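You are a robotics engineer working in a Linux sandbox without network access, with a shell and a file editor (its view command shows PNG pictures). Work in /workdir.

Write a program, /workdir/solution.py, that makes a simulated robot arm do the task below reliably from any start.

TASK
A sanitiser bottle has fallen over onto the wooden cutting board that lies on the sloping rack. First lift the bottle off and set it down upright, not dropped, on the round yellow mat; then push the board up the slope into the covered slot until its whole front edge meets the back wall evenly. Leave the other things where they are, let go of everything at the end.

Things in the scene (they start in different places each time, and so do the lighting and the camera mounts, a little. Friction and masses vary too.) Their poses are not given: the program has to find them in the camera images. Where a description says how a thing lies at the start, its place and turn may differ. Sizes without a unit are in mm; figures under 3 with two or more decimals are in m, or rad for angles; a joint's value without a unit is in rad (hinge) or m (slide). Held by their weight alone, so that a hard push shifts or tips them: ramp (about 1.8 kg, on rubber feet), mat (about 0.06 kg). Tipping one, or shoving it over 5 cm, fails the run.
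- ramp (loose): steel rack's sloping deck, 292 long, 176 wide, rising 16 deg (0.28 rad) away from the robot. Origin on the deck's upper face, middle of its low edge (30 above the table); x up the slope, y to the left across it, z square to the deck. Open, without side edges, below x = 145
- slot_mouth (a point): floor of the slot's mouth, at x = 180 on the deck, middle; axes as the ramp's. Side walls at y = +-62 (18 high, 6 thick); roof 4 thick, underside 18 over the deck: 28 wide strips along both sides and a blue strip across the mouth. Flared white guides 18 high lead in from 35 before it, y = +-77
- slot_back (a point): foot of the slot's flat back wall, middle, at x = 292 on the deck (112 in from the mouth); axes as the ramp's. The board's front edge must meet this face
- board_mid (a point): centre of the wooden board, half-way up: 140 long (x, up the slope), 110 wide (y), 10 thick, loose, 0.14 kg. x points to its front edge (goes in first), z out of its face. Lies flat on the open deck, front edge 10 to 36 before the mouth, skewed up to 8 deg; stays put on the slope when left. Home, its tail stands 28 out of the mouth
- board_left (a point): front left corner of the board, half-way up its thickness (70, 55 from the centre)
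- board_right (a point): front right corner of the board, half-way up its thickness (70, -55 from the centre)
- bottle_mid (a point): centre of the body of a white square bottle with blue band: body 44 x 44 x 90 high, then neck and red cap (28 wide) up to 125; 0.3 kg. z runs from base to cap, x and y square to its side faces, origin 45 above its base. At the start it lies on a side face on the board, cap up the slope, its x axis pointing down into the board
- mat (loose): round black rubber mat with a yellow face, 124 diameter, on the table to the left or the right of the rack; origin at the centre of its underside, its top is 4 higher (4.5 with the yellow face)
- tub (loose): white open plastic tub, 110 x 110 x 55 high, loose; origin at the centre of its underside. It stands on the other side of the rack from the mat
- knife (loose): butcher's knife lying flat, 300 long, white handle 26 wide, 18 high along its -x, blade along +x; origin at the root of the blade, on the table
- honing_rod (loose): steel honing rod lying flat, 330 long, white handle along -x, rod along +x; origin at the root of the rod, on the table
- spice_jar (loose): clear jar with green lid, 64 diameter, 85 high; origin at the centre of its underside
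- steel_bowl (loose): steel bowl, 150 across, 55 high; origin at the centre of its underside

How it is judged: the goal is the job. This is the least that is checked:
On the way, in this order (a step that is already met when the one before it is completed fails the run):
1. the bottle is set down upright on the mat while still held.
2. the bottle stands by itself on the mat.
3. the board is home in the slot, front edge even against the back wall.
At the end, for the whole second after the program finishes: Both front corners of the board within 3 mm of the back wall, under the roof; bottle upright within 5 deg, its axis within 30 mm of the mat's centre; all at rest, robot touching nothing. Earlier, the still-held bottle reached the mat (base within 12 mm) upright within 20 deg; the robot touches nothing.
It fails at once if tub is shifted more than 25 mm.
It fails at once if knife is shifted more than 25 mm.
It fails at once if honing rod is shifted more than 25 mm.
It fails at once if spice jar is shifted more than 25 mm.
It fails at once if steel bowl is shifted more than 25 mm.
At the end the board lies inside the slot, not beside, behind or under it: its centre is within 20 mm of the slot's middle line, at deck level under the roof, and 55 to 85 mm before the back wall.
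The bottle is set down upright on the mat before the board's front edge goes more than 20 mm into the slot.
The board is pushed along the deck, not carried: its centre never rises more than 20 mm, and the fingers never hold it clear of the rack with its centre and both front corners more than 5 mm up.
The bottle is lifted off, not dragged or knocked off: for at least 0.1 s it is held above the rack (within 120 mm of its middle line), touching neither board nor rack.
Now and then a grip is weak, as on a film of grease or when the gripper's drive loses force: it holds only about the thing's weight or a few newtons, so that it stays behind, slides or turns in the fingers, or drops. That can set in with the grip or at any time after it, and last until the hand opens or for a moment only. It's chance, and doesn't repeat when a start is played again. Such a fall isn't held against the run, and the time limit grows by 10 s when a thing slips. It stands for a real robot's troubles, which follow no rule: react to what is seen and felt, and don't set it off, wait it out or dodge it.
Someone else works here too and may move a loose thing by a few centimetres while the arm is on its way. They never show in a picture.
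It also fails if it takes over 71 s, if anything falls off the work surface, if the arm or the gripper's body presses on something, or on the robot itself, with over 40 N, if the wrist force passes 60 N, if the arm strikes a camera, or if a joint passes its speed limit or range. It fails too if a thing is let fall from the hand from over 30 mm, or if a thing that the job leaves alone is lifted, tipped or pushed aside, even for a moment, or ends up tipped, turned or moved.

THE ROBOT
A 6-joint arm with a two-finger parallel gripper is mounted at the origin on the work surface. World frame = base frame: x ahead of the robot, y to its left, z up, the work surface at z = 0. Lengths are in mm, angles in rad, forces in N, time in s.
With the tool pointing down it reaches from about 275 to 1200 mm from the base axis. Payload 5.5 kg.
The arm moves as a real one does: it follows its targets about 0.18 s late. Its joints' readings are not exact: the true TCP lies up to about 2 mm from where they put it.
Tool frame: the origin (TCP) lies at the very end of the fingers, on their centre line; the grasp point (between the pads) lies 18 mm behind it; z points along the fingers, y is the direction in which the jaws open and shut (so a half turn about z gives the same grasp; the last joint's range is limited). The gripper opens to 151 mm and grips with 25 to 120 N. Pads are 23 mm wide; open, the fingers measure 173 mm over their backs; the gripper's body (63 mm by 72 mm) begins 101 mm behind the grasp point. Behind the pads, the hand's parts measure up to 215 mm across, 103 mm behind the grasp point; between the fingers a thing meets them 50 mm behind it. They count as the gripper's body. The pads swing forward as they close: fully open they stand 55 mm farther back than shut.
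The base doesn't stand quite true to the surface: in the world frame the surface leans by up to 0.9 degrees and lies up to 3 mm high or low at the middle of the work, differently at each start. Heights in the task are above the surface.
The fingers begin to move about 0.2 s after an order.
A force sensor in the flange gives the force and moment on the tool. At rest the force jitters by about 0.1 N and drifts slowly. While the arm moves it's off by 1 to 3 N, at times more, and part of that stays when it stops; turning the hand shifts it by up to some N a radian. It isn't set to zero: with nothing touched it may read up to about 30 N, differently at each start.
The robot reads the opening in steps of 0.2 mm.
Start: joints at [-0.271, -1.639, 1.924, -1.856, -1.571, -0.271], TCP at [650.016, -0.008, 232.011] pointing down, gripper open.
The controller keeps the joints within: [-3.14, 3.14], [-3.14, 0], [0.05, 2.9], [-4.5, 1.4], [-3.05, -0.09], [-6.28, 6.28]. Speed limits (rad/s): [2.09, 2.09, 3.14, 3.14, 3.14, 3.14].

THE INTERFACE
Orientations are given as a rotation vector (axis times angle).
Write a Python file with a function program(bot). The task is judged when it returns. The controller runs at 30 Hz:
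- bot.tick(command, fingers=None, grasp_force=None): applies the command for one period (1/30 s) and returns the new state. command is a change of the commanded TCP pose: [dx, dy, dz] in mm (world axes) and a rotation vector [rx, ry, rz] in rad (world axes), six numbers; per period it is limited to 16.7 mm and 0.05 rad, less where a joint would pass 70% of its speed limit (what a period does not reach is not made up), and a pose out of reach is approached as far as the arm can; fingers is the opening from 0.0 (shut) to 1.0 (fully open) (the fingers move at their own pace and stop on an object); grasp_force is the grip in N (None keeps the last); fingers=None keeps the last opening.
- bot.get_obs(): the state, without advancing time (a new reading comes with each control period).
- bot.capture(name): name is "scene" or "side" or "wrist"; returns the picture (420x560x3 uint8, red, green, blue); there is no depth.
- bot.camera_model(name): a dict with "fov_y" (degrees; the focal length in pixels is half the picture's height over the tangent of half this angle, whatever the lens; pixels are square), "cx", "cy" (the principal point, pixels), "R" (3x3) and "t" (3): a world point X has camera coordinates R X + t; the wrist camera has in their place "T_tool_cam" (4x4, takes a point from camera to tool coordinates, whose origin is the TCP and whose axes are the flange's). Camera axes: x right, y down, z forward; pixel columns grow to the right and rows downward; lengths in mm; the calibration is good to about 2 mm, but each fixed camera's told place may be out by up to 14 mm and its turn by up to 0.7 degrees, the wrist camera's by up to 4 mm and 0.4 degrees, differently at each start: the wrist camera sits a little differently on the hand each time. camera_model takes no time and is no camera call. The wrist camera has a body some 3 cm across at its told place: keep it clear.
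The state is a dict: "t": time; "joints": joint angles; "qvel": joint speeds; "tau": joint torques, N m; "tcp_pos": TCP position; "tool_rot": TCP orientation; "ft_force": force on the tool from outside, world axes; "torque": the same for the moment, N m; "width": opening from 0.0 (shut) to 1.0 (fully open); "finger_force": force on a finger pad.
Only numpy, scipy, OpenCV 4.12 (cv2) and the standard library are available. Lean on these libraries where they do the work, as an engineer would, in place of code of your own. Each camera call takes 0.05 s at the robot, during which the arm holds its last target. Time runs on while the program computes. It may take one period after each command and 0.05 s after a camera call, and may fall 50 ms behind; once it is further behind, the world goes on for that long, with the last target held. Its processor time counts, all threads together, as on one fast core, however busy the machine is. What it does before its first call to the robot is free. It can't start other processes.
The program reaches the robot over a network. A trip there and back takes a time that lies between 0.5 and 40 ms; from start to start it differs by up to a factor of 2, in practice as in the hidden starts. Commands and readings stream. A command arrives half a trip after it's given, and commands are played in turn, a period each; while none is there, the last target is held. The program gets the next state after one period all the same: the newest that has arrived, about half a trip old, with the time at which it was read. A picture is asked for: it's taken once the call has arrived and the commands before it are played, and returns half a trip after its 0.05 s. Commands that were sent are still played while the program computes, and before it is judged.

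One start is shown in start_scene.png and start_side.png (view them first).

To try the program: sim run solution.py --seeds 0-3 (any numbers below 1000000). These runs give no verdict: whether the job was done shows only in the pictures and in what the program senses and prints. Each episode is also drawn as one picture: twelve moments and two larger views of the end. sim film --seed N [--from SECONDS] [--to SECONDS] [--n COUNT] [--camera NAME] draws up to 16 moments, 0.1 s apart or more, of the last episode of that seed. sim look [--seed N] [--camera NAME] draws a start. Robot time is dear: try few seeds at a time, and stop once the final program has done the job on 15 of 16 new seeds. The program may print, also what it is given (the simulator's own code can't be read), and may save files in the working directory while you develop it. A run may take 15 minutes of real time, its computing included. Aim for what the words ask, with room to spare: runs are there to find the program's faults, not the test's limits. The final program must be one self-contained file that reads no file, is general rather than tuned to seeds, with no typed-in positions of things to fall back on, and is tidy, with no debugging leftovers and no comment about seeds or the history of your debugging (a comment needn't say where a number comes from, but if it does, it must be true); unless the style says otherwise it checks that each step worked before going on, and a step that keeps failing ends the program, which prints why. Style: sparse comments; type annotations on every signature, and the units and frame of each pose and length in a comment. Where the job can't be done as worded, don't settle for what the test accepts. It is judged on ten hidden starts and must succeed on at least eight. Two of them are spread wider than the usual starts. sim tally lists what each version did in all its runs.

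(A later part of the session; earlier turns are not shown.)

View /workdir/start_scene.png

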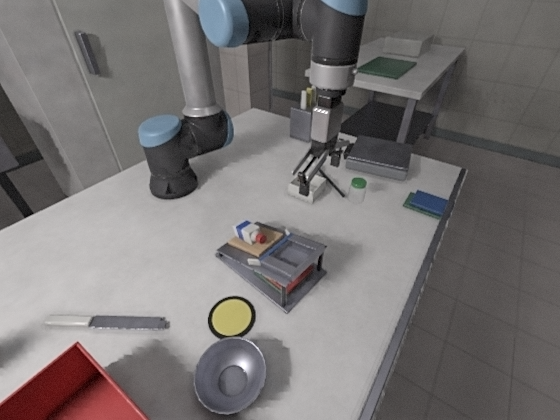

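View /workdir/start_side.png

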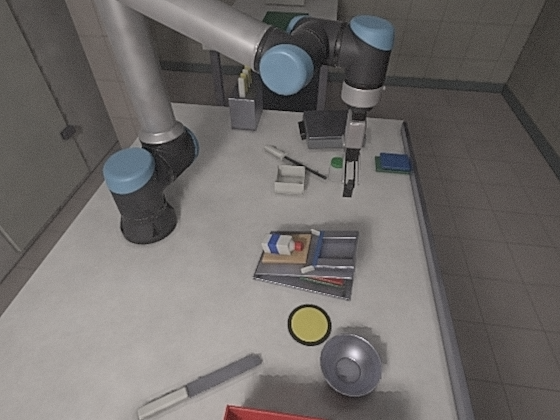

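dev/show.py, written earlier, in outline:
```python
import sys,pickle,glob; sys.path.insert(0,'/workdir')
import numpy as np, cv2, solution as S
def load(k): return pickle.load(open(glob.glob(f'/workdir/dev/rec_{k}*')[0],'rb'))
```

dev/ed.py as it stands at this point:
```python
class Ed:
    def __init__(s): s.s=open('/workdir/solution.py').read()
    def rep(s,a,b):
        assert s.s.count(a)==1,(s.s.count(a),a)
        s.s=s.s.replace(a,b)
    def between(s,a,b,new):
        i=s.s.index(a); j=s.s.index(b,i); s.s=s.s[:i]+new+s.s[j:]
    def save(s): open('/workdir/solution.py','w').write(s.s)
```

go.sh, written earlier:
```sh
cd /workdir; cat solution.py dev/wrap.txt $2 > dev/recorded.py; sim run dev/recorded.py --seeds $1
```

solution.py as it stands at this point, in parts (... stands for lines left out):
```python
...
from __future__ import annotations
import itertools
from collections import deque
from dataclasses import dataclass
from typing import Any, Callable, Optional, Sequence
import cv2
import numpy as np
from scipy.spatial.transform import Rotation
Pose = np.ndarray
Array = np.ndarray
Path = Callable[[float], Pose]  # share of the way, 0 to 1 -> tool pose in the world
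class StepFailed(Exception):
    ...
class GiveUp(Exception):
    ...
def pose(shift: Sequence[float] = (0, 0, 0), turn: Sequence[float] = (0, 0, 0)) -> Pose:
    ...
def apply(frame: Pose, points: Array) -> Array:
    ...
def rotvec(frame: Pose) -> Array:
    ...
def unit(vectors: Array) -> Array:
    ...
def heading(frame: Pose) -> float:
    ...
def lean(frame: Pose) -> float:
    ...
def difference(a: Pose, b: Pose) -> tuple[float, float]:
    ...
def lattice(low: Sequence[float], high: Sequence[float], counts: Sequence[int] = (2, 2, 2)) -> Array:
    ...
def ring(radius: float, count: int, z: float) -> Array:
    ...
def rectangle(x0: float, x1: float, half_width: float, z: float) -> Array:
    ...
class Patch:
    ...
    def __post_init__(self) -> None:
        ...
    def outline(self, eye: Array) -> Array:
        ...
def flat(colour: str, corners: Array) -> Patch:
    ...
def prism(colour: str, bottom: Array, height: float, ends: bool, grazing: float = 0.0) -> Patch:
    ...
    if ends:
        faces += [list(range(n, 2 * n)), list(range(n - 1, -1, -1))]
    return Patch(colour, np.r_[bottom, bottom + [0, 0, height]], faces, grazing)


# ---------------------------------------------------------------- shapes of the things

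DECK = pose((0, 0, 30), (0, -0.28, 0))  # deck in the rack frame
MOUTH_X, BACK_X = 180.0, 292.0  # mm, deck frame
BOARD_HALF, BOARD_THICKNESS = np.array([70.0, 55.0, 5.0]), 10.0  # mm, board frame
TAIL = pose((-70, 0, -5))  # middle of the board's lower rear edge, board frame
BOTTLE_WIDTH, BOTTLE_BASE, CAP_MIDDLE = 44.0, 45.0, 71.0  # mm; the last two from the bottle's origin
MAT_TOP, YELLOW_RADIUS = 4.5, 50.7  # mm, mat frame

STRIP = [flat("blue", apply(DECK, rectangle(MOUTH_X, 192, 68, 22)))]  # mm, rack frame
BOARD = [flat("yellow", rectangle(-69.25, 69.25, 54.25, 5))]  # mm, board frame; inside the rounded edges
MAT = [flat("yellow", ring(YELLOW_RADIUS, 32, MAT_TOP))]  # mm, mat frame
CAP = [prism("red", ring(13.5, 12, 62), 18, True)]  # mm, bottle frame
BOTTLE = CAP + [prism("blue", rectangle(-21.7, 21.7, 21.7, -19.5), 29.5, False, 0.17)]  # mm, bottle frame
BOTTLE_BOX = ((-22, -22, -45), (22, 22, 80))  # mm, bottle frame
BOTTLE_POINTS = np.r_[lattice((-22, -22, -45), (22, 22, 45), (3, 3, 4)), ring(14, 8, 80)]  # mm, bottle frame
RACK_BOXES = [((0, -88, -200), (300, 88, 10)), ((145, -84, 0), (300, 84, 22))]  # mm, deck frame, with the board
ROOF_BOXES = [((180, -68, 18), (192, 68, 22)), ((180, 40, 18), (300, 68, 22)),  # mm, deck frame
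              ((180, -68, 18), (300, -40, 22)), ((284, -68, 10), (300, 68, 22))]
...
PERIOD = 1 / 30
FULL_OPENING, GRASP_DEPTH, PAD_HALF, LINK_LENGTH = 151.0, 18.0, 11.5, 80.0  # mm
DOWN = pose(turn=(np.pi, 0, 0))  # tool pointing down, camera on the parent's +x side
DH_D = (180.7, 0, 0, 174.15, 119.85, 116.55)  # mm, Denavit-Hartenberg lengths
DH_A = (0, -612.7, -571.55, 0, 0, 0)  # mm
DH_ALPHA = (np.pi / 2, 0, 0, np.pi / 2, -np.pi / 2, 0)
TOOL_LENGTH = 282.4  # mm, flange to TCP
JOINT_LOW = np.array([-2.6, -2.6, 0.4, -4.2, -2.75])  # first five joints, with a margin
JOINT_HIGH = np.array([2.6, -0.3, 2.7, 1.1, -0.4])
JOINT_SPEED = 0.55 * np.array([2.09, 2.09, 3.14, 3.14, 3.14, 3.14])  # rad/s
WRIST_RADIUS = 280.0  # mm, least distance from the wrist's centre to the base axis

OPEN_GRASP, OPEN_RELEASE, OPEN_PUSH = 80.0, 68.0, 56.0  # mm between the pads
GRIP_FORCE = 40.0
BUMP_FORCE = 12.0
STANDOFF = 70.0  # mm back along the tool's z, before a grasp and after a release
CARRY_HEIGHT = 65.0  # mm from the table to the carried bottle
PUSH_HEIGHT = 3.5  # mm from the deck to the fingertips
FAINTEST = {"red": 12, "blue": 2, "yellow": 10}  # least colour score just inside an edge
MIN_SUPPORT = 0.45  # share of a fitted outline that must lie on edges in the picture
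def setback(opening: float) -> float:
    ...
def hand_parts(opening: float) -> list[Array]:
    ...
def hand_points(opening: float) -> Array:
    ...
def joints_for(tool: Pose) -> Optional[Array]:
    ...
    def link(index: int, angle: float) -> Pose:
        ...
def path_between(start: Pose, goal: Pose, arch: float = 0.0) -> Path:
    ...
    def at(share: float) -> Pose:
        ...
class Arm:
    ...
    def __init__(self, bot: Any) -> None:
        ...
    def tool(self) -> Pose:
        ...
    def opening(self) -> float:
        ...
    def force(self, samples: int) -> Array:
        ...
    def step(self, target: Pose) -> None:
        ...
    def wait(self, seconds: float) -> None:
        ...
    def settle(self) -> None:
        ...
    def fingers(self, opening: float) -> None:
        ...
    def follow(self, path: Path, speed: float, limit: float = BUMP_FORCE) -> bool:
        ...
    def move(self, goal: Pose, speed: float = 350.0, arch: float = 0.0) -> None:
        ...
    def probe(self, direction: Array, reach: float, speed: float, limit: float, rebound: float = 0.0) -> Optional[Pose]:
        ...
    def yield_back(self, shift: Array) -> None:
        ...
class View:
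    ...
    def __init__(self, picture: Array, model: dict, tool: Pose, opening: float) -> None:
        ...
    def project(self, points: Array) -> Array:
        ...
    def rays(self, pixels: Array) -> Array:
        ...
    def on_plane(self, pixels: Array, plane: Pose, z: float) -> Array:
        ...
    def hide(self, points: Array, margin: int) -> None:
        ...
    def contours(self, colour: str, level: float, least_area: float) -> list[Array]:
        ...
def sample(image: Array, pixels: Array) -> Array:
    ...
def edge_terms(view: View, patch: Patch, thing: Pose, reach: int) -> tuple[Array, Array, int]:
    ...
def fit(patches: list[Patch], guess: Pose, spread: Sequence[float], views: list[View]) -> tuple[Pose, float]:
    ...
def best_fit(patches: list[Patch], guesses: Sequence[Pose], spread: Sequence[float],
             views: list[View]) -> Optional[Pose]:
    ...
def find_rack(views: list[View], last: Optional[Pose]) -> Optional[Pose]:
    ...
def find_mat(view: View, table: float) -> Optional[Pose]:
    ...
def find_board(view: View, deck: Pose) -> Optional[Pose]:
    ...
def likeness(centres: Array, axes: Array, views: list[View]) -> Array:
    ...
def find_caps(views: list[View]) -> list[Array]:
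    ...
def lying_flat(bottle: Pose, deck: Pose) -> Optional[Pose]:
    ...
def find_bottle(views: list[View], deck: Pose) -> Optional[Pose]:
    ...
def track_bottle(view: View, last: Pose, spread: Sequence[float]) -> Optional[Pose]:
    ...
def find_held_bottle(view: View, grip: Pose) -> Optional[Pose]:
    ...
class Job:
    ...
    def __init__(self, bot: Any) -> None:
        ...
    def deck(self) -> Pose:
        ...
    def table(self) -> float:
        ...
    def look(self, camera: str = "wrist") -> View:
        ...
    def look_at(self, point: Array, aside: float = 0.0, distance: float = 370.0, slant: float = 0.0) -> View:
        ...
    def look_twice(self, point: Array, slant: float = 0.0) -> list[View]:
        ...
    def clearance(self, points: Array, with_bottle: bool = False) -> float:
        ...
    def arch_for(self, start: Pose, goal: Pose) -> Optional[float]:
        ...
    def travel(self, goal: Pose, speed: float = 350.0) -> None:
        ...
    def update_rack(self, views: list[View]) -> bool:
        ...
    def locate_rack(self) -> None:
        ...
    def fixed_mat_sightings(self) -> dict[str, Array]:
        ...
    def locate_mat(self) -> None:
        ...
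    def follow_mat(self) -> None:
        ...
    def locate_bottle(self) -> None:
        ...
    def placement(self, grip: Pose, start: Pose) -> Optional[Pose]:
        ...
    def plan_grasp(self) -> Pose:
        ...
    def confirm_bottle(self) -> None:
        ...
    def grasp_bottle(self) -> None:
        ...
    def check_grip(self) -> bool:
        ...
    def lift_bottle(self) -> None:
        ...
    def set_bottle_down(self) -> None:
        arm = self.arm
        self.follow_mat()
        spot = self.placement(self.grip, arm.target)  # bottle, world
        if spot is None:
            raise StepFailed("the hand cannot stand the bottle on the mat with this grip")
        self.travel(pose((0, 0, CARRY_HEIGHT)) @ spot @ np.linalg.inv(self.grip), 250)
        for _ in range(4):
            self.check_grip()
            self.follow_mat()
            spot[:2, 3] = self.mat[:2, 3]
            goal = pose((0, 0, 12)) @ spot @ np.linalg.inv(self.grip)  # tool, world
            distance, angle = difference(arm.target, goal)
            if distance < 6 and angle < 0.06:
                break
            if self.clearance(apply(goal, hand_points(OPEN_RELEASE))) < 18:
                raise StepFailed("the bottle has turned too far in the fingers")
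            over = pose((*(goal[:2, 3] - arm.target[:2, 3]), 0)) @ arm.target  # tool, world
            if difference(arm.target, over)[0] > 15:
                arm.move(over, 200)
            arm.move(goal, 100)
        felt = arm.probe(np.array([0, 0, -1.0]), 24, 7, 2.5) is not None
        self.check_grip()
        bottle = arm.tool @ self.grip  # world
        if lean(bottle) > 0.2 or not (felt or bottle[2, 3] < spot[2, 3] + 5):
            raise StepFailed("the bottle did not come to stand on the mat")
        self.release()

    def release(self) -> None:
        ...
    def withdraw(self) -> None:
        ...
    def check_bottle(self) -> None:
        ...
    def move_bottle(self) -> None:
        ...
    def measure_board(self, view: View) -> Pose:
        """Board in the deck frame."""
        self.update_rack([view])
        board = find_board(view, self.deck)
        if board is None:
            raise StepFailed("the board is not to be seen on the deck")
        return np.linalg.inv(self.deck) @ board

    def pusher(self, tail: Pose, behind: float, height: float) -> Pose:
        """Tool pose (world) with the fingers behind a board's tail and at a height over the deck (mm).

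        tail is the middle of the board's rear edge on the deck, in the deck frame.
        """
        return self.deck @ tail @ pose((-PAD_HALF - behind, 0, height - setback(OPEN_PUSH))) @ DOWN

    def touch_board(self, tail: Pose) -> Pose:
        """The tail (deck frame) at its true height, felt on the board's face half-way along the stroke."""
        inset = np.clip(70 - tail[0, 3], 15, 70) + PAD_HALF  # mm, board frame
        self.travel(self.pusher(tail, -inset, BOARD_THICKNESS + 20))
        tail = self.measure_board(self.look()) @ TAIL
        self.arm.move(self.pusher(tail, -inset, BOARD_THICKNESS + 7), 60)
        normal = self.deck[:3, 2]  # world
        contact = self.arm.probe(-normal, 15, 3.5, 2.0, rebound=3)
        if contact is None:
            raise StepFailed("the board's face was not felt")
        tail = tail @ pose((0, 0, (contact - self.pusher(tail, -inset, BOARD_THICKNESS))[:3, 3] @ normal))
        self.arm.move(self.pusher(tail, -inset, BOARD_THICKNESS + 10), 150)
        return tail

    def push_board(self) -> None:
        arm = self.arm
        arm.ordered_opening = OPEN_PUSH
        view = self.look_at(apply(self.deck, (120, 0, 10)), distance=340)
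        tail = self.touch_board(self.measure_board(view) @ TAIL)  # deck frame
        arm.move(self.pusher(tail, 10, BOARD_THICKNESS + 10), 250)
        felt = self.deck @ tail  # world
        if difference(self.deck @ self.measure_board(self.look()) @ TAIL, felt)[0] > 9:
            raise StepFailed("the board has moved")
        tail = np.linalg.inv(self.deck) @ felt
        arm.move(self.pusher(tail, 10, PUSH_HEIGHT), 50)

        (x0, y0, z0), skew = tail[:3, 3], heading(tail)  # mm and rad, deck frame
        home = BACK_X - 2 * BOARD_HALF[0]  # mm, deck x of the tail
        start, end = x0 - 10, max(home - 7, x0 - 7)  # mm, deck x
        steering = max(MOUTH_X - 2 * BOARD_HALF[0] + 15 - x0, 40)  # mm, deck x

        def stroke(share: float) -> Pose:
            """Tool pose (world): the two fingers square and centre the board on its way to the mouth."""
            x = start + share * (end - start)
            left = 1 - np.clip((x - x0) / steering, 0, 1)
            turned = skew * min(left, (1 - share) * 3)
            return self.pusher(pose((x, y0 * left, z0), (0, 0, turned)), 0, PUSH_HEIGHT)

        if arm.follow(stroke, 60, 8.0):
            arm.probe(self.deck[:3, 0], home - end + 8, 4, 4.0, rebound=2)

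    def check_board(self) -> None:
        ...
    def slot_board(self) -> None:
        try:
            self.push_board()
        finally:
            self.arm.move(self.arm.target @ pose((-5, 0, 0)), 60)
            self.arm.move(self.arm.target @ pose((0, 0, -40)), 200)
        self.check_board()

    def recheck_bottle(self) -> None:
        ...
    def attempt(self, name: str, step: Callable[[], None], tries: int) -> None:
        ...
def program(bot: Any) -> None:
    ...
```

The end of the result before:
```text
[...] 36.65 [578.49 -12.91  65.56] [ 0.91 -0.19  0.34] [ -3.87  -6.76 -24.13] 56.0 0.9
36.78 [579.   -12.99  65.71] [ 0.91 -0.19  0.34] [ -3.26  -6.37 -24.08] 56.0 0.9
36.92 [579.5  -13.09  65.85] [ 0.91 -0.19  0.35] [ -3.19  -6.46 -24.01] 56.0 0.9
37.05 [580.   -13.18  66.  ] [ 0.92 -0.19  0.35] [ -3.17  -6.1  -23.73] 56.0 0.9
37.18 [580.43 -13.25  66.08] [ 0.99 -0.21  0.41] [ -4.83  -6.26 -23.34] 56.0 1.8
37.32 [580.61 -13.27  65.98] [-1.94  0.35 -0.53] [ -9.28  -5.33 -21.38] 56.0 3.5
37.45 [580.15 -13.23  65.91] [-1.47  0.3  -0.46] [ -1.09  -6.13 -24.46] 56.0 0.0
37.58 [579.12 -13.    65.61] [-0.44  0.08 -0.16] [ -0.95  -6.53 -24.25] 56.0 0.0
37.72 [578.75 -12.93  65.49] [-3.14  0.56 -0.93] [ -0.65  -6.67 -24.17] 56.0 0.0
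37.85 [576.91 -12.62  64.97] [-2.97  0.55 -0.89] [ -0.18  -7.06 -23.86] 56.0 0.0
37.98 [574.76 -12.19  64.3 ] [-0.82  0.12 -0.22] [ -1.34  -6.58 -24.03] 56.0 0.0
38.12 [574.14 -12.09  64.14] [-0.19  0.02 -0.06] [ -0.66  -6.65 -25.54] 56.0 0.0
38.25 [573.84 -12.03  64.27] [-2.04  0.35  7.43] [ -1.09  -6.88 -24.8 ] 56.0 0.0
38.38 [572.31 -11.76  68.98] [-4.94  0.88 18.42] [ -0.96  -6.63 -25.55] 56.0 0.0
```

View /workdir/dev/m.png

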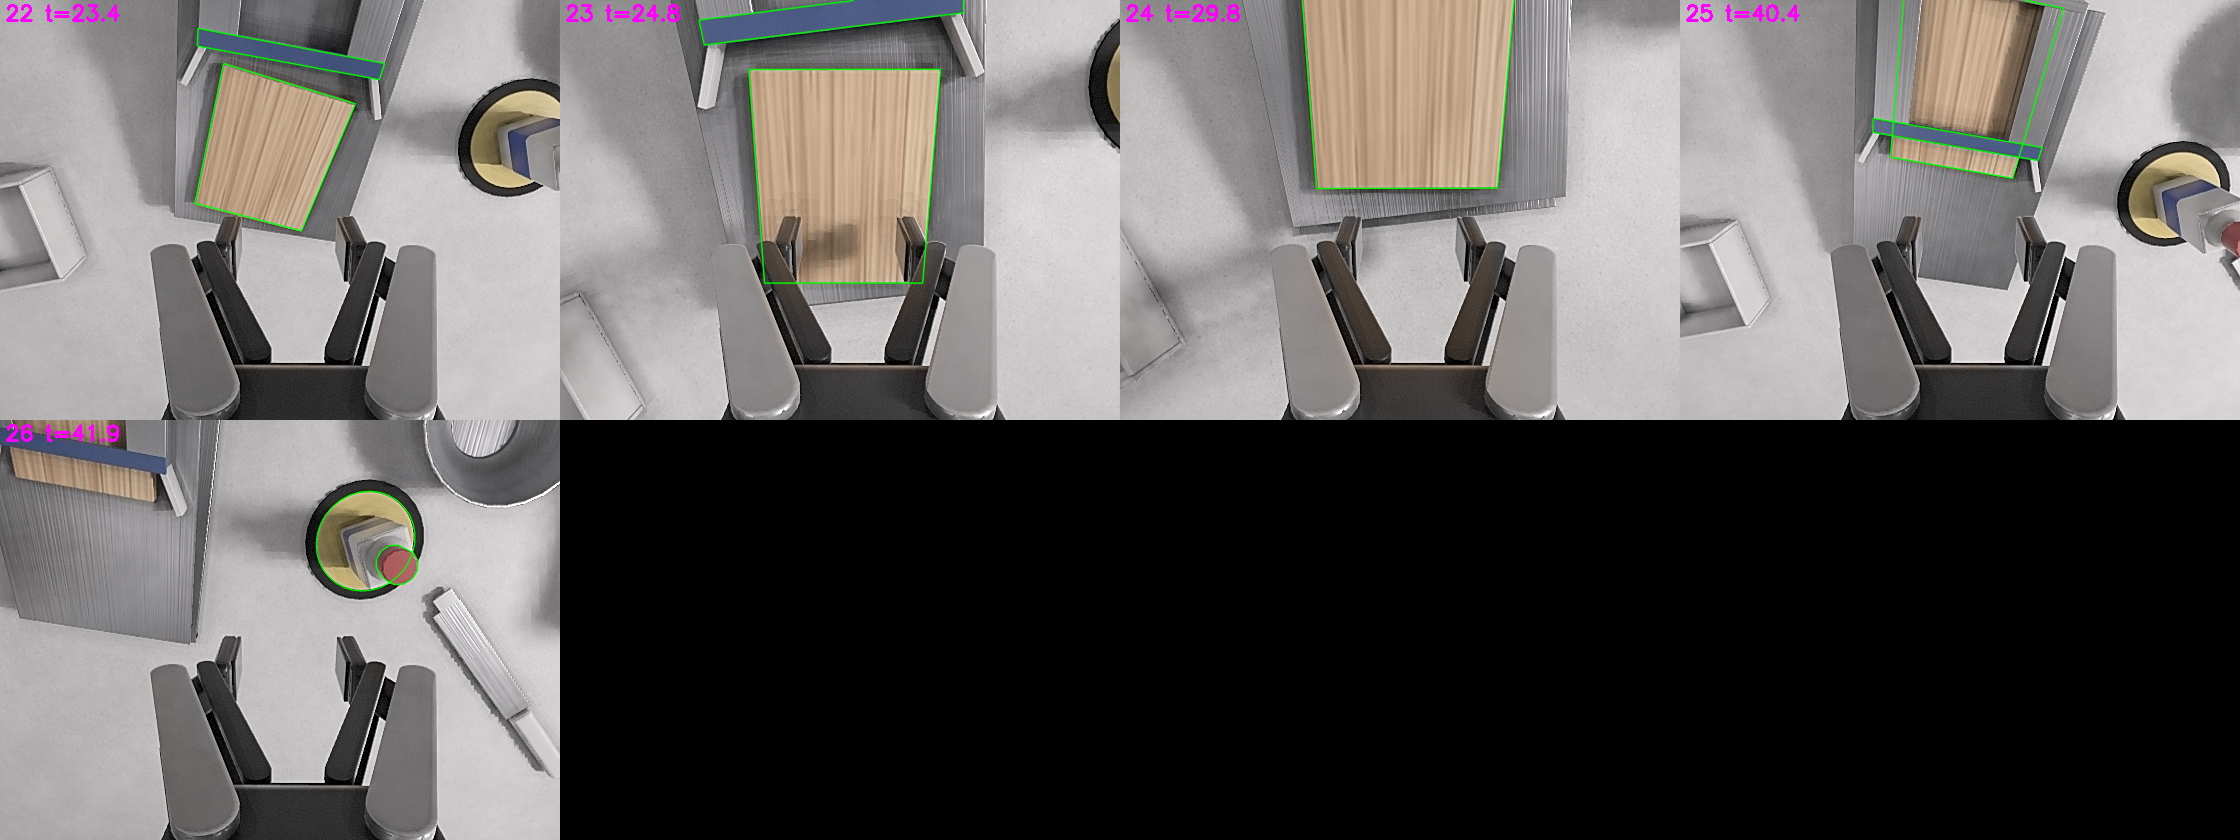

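```bash
cd /workdir; sed -i 's/home - end + 8, 4, 4.0/home - end + 12, 4, 4.0/' solution.py; bash dev/go.sh 3-10 | grep -v -E "find the (rack|mat): done|drawn"
```

```text
seed 3: ran (64.08 s, 0.17 s of it while the program computed)
  peaks (forces smoothed over 0.04 s; joint_speed as a share of its limit): {'wrist_N': 16.9, 'joint_speed': 0.5}; upsets: ['mat was moved 25 mm at 1.0 s']
  printed:
    bottle: 2 mm from the mat's centre
    stand the bottle on the mat: done at 21.7 s
    push the board home, try 1, at 32.0 s: the way is out of the arm's reach
    push the board home, try 2, at 42.2 s: the way is out of the arm's reach
    push the board home, try 3, at 52.5 s: the way is out of the arm's reach
    push the board home, try 4, at 62.7 s: the way is out of the arm's reach
    stopped: 'push the board home' failed 4 times
    rec 019922631_8.25
seed 4: ran (43.77 s, 0.15 s of it while the program computed)
  peaks (forces smoothed over 0.04 s; joint_speed as a share of its limit): {'wrist_N': 13.76, 'joint_speed': 0.47}
  printed:
    bottle: 3 mm from the mat's centre
    stand the bottle on the mat: done at 22.7 s
    board: front corners 0.1 and -0.1 mm from the back wall
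    push the board home: done at 39.9 s
    bottle: 3 mm from the mat's centre
    check the bottle again: done at 42.4 s
    rec 715834193_20.75
seed 5: ran (51.5 s, 0.12 s of it while the program computed)
  peaks (forces smoothed over 0.04 s; joint_speed as a share of its limit): {'wrist_N': 21.94, 'joint_speed': 0.52}
  printed:
    bottle: 1 mm from the mat's centre
    stand the bottle on the mat: done at 20.9 s
    push the board home, try 1, at 28.3 s: the way is out of the arm's reach
    push the board home, try 2, at 35.6 s: the way is out of the arm's reach
    push the board home, try 3, at 43.0 s: the way is out of the arm's reach
    push the board home, try 4, at 50.2 s: the way is out of the arm's reach
    stopped: 'push the board home' failed 4 times
    rec 041473571_4.08
seed 6: ran (61.22 s, 0.15 s of it while the program computed)
  peaks (forces smoothed over 0.04 s; joint_speed as a share of its limit): {'wrist_N': 16.15, 'joint_speed': 0.49}
  printed:
    bottle: 4 mm from the mat's centre
    stand the bottle on the mat: done at 20.5 s
    push the board home, try 1, at 30.4 s: the way is out of the arm's reach
    push the board home, try 2, at 40.2 s: the way is out of the arm's reach
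    push the board home, try 3, at 50.0 s: the way is out of the arm's reach
    push the board home, try 4, at 59.8 s: the way is out of the arm's reach
    stopped: 'push the board home' failed 4 times
    rec 938353312_9.14
seed 7: ran (57.45 s, 0.09 s of it while the program computed)
  peaks (forces smoothed over 0.04 s; joint_speed as a share of its limit): {'wrist_N': 26.99, 'joint_speed': 0.52}
  printed:
    bottle: 1 mm from the mat's centre
    stand the bottle on the mat: done at 22.2 s
    push the board home, try 1, at 30.7 s: the way is out of the arm's reach
    push the board home, try 2, at 39.1 s: the way is out of the arm's reach
    push the board home, try 3, at 47.5 s: the way is out of the arm's reach
    push the board home, try 4, at 56.0 s: the way is out of the arm's reach
    stopped: 'push the board home' failed 4 times
    rec 602315800_4.97
seed 8: ran (56.68 s, 0.11 s of it while the program computed)
  peaks (forces smoothed over 0.04 s; joint_speed as a share of its limit): {'wrist_N': 19.4, 'joint_speed': 0.51}; upsets: ['mat was moved 16 mm at 11.7 s']
  printed:
    bottle: 3 mm from the mat's centre
    stand the bottle on the mat: done at 22.6 s
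    push the board home, try 1, at 30.7 s: the way is out of the arm's reach
    push the board home, try 2, at 38.9 s: the way is out of the arm's reach
    push the board home, try 3, at 47.1 s: the way is out of the arm's reach
    push the board home, try 4, at 55.3 s: the way is out of the arm's reach
    stopped: 'push the board home' failed 4 times
    rec 290165358_0.53
seed 9: ran (43.36 s, 0.07 s of it while the program computed)
  peaks (forces smoothed over 0.04 s; joint_speed as a share of its limit): {'wrist_N': 14.3, 'joint_speed': 0.51}; upsets: ['mat was moved 22 mm at 12.3 s']
  printed:
    bottle: 5 mm from the mat's centre
    stand the bottle on the mat: done at 22.6 s
    board: front corners -0.2 and -0.2 mm from the back wall
    push the board home: done at 40.3 s
    bottle: 5 mm from the mat's centre
    check the bottle again: done at 42.0 s
    rec 770082128_9.15
seed 10: ran (51.72 s, 0.05 s of it while the program computed)
  peaks (forces smoothed over 0.04 s; joint_speed as a share of its limit): {'wrist_N': 15.68, 'joint_speed': 0.52}
  printed:
    bottle: 2 mm from the mat's centre
    stand the bottle on the mat: done at 20.6 s
    push the board home, try 1, at 28.2 s: the way is out of the arm's reach
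    push the board home, try 2, at 35.6 s: the way is out of the arm's reach
    push the board home, try 3, at 43.0 s: the way is out of the arm's reach
    push the board home, try 4, at 50.4 s: the way is out of the arm's reach
    stopped: 'push the board home' failed 4 times
    rec 494798256_5.83
8 run
```

```bash
cd /workdir; cat > dev/sum.py <<'E'
import sys; sys.path.insert(0,'/workdir/dev')
from show import *
for k in sys.argv[1:]:
    d=load(k); T=d['ticks']; F=np.array([o['ft_force'] for o,c,f in T]); t=np.array([o['t'] for o,c,f in T]); C=np.array([np.linalg.norm(c[:3]) for o,c,f in T])*30
    out=[]; i=0
    while i<len(T)-12:
        j=i
        while j<len(T)-1 and abs(C[j]-C[i])<1e-6 and C[i]>1: j+=1
        if j-i>3: out.append(f"t{t[i]:.0f} v{C[i]:.1f} {(j-i)*C[i]/30:.1f}mm {np.linalg.norm(F[j-1:j+8]-F[i],axis=1).max():.0f}N")
        i=max(j,i+1)
    best={}
    for _,n,P,s,idx in d['log']:
        if d['pics'][idx[0]][0]=='wrist': best[(n,idx[0])]=max(best.get((n,idx[0]),0),s)
    print(k,out[:5]); print('    ',{n:[round(s,2) for (m,i),s in best.items() if m==n][:9] for n in('bottle','cap','board')})
    R=[l[2] for l in d['log'] if l[1]=='strip' and l[3]>.8][0]; M=[l[2] for l in d['log'] if l[1]=='mat' and l[3]>.8][-1]; Q=np.array([o['joints'] for o,c,f in T]); print('    rack',R[:3,3],np.degrees(S.heading(R)).round(),'mat',M[:2,3],'q',Q.min(0),Q.max(0))
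E
python3 dev/sum.py 1813 4129 0199 7158 0414 9383 6023 2901 7700 4947
```

```text
1813 ['t15 v7.0 14.9mm 19N', 't25 v3.5 7.1mm 15N', 't33 v4.0 9.9mm 10N']
     {'bottle': [0.89, 1.0, 0.9, 1.0, 1.0, 1.0, 1.0, 1.0], 'cap': [0.79, 0.86], 'board': [1.0, 1.0, 1.0, 0.97]}
    rack [449.72 -10.68   0.49] 10.0 mat [ 513.65 -247.14] q [-1.55 -2.13  1.92 -2.49 -1.74 -2.13] [-0.22 -1.46  2.7  -1.6  -0.76 -0.22]
4129 ['t16 v7.0 17.0mm 22N', 't26 v3.5 7.1mm 17N', 't34 v4.0 11.3mm 8N']
     {'bottle': [0.88, 0.97, 0.88, 1.0, 1.0, 1.0, 1.0, 1.0], 'cap': [0.89, 0.86], 'board': [1.0, 0.99, 1.0, 1.0]}
    rack [445.8    9.18  -0.08] -10.0 mat [ 535.03 -261.93] q [-1.52 -2.08  1.92 -2.54 -1.57 -1.98] [-0.24 -1.49  2.69 -1.58 -0.73 -0.02]
0199 ['t15 v7.0 14.7mm 22N', 't25 v3.5 9.9mm 17N', 't36 v3.5 9.9mm 15N', 't46 v3.5 9.9mm 15N', 't56 v3.5 9.9mm 15N']
     {'bottle': [0.91, 0.92, 0.86, 0.98, 1.0, 1.0, 0.98, 0.94], 'cap': [0.93], 'board': [1.0, 1.0, 1.0, 1.0, 1.0, 1.0, 1.0, 1.0, 1.0]}
    rack [434.69  -7.57   0.23] 7.0 mat [439.33 264.54] q [-0.67 -2.28  1.92 -3.27 -2.36 -0.76] [ 0.88 -1.46  2.7  -1.63 -1.37  1.13]
7158 ['t17 v7.0 12.4mm 13N', 't27 v3.5 3.6mm 17N', 't35 v4.0 8.0mm 8N']
     {'bottle': [0.9, 0.95, 0.83, 1.0, 1.0, 1.0, 1.0, 1.0], 'cap': [1.0, 1.0], 'board': [0.85, 1.0, 1.0, 1.0]}
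    rack [460.1  -31.36  -0.02] -10.0 mat [412.76 408.64] q [-0.58 -2.06  1.89 -3.21 -2.36 -0.58] [ 1.08 -1.38  2.67 -1.56 -1.47  1.11]
0414 ['t15 v7.0 13.5mm 28N', 't25 v3.5 4.4mm 14N', 't32 v3.5 4.5mm 15N', 't39 v3.5 4.6mm 17N', 't46 v3.5 4.5mm 19N']
     {'bottle': [0.82, 0.92, 0.86, 0.98, 0.95, 0.97, 0.97, 0.97], 'cap': [0.82], 'board': [1.0, 1.0, 1.0, 1.0, 1.0, 1.0, 1.0, 1.0]}
    rack [425.36   3.29  -0.26] -5.0 mat [ 491.51 -256.81] q [-1.57 -2.11  1.92 -2.47 -1.58 -2.12] [-0.25 -1.53  2.61 -1.58 -0.77 -0.1 ]
9383 ['t15 v7.0 12.1mm 16N', 't24 v3.5 8.6mm 17N', 't34 v3.5 8.6mm 14N', 't44 v3.5 8.7mm 19N', 't54 v3.5 8.8mm 19N']
     {'bottle': [0.88, 0.97, 0.84, 1.0, 0.98, 1.0, 0.81, 0.95], 'cap': [0.96], 'board': [0.97, 1.0, 1.0, 0.95, 1.0, 1.0, 0.96, 1.0, 1.0]}
    rack [413.75  75.84   1.67] -3.0 mat [ 591.52 -230.07] q [-1.38 -2.27  1.92 -2.88 -1.66 -1.58] [-0.08 -1.49  2.7  -1.57 -0.73 -0.08]
6023 ['t15 v7.0 16.6mm 33N', 't26 v3.5 8.2mm 16N', 't34 v3.5 8.3mm 19N', 't43 v3.5 8.3mm 19N', 't51 v3.5 8.3mm 18N']
     {'bottle': [0.89, 0.95, 0.83, 1.0, 1.0, 0.97, 0.97, 0.97], 'cap': [0.89], 'board': [1.0, 1.0, 0.99, 1.0, 0.99, 1.0, 0.99, 1.0]}
    rack [416.19 -49.14  -0.05] -6.0 mat [ 403.37 -264.67] q [-1.85 -2.27  1.92 -2.44 -1.69 -2.44] [-0.27 -1.52  2.62 -1.55 -0.85 -0.24]
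2901 ['t16 v7.0 13.8mm 18N', 't26 v3.5 7.8mm 21N', 't34 v3.5 7.8mm 20N', 't43 v3.5 7.8mm 20N', 't51 v3.5 7.8mm 19N']
     {'bottle': [0.91, 0.97, 0.9, 1.0, 1.0, 0.98, 0.97, 0.97], 'cap': [1.0], 'board': [1.0, 1.0, 1.0, 1.0, 1.0, 1.0, 1.0, 1.0, 1.0]}
    rack [422.97  47.22  -0.05] 6.0 mat [425.8  262.65] q [-0.47 -2.18  1.92 -2.79 -2.41 -0.53] [ 0.94 -1.48  2.7  -1.58 -1.42  1.6 ]
7700 ['t16 v7.0 13.8mm 12N', 't26 v3.5 7.9mm 18N', 't35 v4.0 7.3mm 9N']
     {'bottle': [0.84, 1.0, 0.86, 0.98, 0.98, 0.94, 0.71, 0.75], 'cap': [1.0, 0.96], 'board': [1.0, 1.0, 1.0, 1.0]}
    rack [468.73 -19.48  -0.21] 6.0 mat [432.67 287.02] q [-0.61 -2.12  1.88 -3.16 -2.38 -0.8 ] [ 0.94 -1.42  2.66 -1.58 -1.39  1.23]
4947 ['t14 v7.0 14.9mm 20N', 't24 v3.5 4.9mm 19N', 't32 v3.5 4.8mm 18N', 't39 v3.5 4.8mm 15N', 't47 v3.5 4.8mm 15N']
     {'bottle': [0.93, 1.0, 0.88, 0.98, 0.98, 0.97, 0.94, 0.97], 'cap': [0.75], 'board': [0.88, 1.0, 0.87, 1.0, 0.84, 1.0, 0.85, 1.0]}
    rack [428.97 -19.23  -2.57] -8.0 mat [ 512.09 -298.75] q [-1.57 -2.09  1.92 -2.47 -1.67 -2.08] [-0.27 -1.49  2.6  -1.58 -0.75 -0.19]
```

```bash
cd /workdir; python3 - <<'E'
import sys; sys.path.insert(0,'dev')
from ed import Ed
e=Ed()
e.between("    def pusher","    def touch_board",'''    def pusher(self, tail: Pose, behind: float, height: float) -> Pose:
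        """Tool pose (world) with the fingertips' front edge behind a board's tail and at a height (mm).

        tail is in the deck frame. The hand hangs plumb, which keeps the wrist away from the base.
        """
        edge = self.deck @ tail @ pose((-behind, 0, height), (0, SLOPE, 0))  # world
        return edge @ pose((-PAD_HALF, 0, -setback(OPEN_PUSH))) @ DOWN

''')
e.rep("DECK = pose((0, 0, 30), (0, -0.28, 0))","SLOPE = 0.28\nDECK = pose((0, 0, 30), (0, -SLOPE, 0))")
e.rep("np.clip(70 - tail[0, 3], 15, 70) + PAD_HALF","np.clip(75 - tail[0, 3], 12, 75)")
e.rep("BOARD_THICKNESS + 7), 60","BOARD_THICKNESS + 8), 60"); e.rep("-normal, 15, 3.5","-normal, 16, 3.5")
e.rep("-0.3, 2.7, 1.1","-0.3, 2.75, 1.1")
e.rep("pose((0, 0, 12)) @ spot","pose((0, 0, 9)) @ spot"); e.rep("24, 7, 2.5","21, 5.5, 2.0")
e.rep("""        arm.move(self.pusher(tail, 10, BOARD_THICKNESS + 10), 250)""","""        arm.move(self.pusher(tail, 12, BOARD_THICKNESS + 10), 250)""")
e.rep("self.pusher(tail, 10, PUSH_HEIGHT), 50","self.pusher(tail, 12, PUSH_HEIGHT), 50"); e.rep("x0 - 10, max","x0 - 12, max")
e.rep("""            self.arm.move(self.arm.target @ pose((-5, 0, 0)), 60)
            self.arm.move(self.arm.target @ pose((0, 0, -40)), 200)
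""","""            self.arm.move(self.arm.target @ pose((-12, 0, -35)), 200)
""")
e.save()
E
bash dev/go.sh 6-7 | grep -v -E "find the (rack|mat): done|drawn"
```

```text
seed 6: ran (40.48 s, 0.05 s of it while the program computed)
  peaks (forces smoothed over 0.04 s; joint_speed as a share of its limit): {'wrist_N': 9.49, 'joint_speed': 0.5}
  printed:
    bottle: 4 mm from the mat's centre
    stand the bottle on the mat: done at 20.4 s
    board: front corners -0.0 and 0.4 mm from the back wall
    push the board home: done at 37.6 s
    bottle: 4 mm from the mat's centre
    check the bottle again: done at 39.2 s
    rec 110046395_9.14
seed 7: ran (20.34 s, 0.1 s of it while the program computed)
  peaks (forces smoothed over 0.04 s; joint_speed as a share of its limit): {'wrist_N': 18.95, 'joint_speed': 0.5}
  printed:
    stand the bottle on the mat, try 1, at 19.0 s: the way is out of the arm's reach
    stand the bottle on the mat, try 2, at 19.0 s: the way is out of the arm's reach
    stand the bottle on the mat, try 3, at 19.0 s: the way is out of the arm's reach
    stand the bottle on the mat, try 4, at 19.0 s: the way is out of the arm's reach
    stand the bottle on the mat, try 5, at 19.0 s: the way is out of the arm's reach
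    stopped: 'stand the bottle on the mat' failed 5 times
    rec 482614391_4.97
2 run
```

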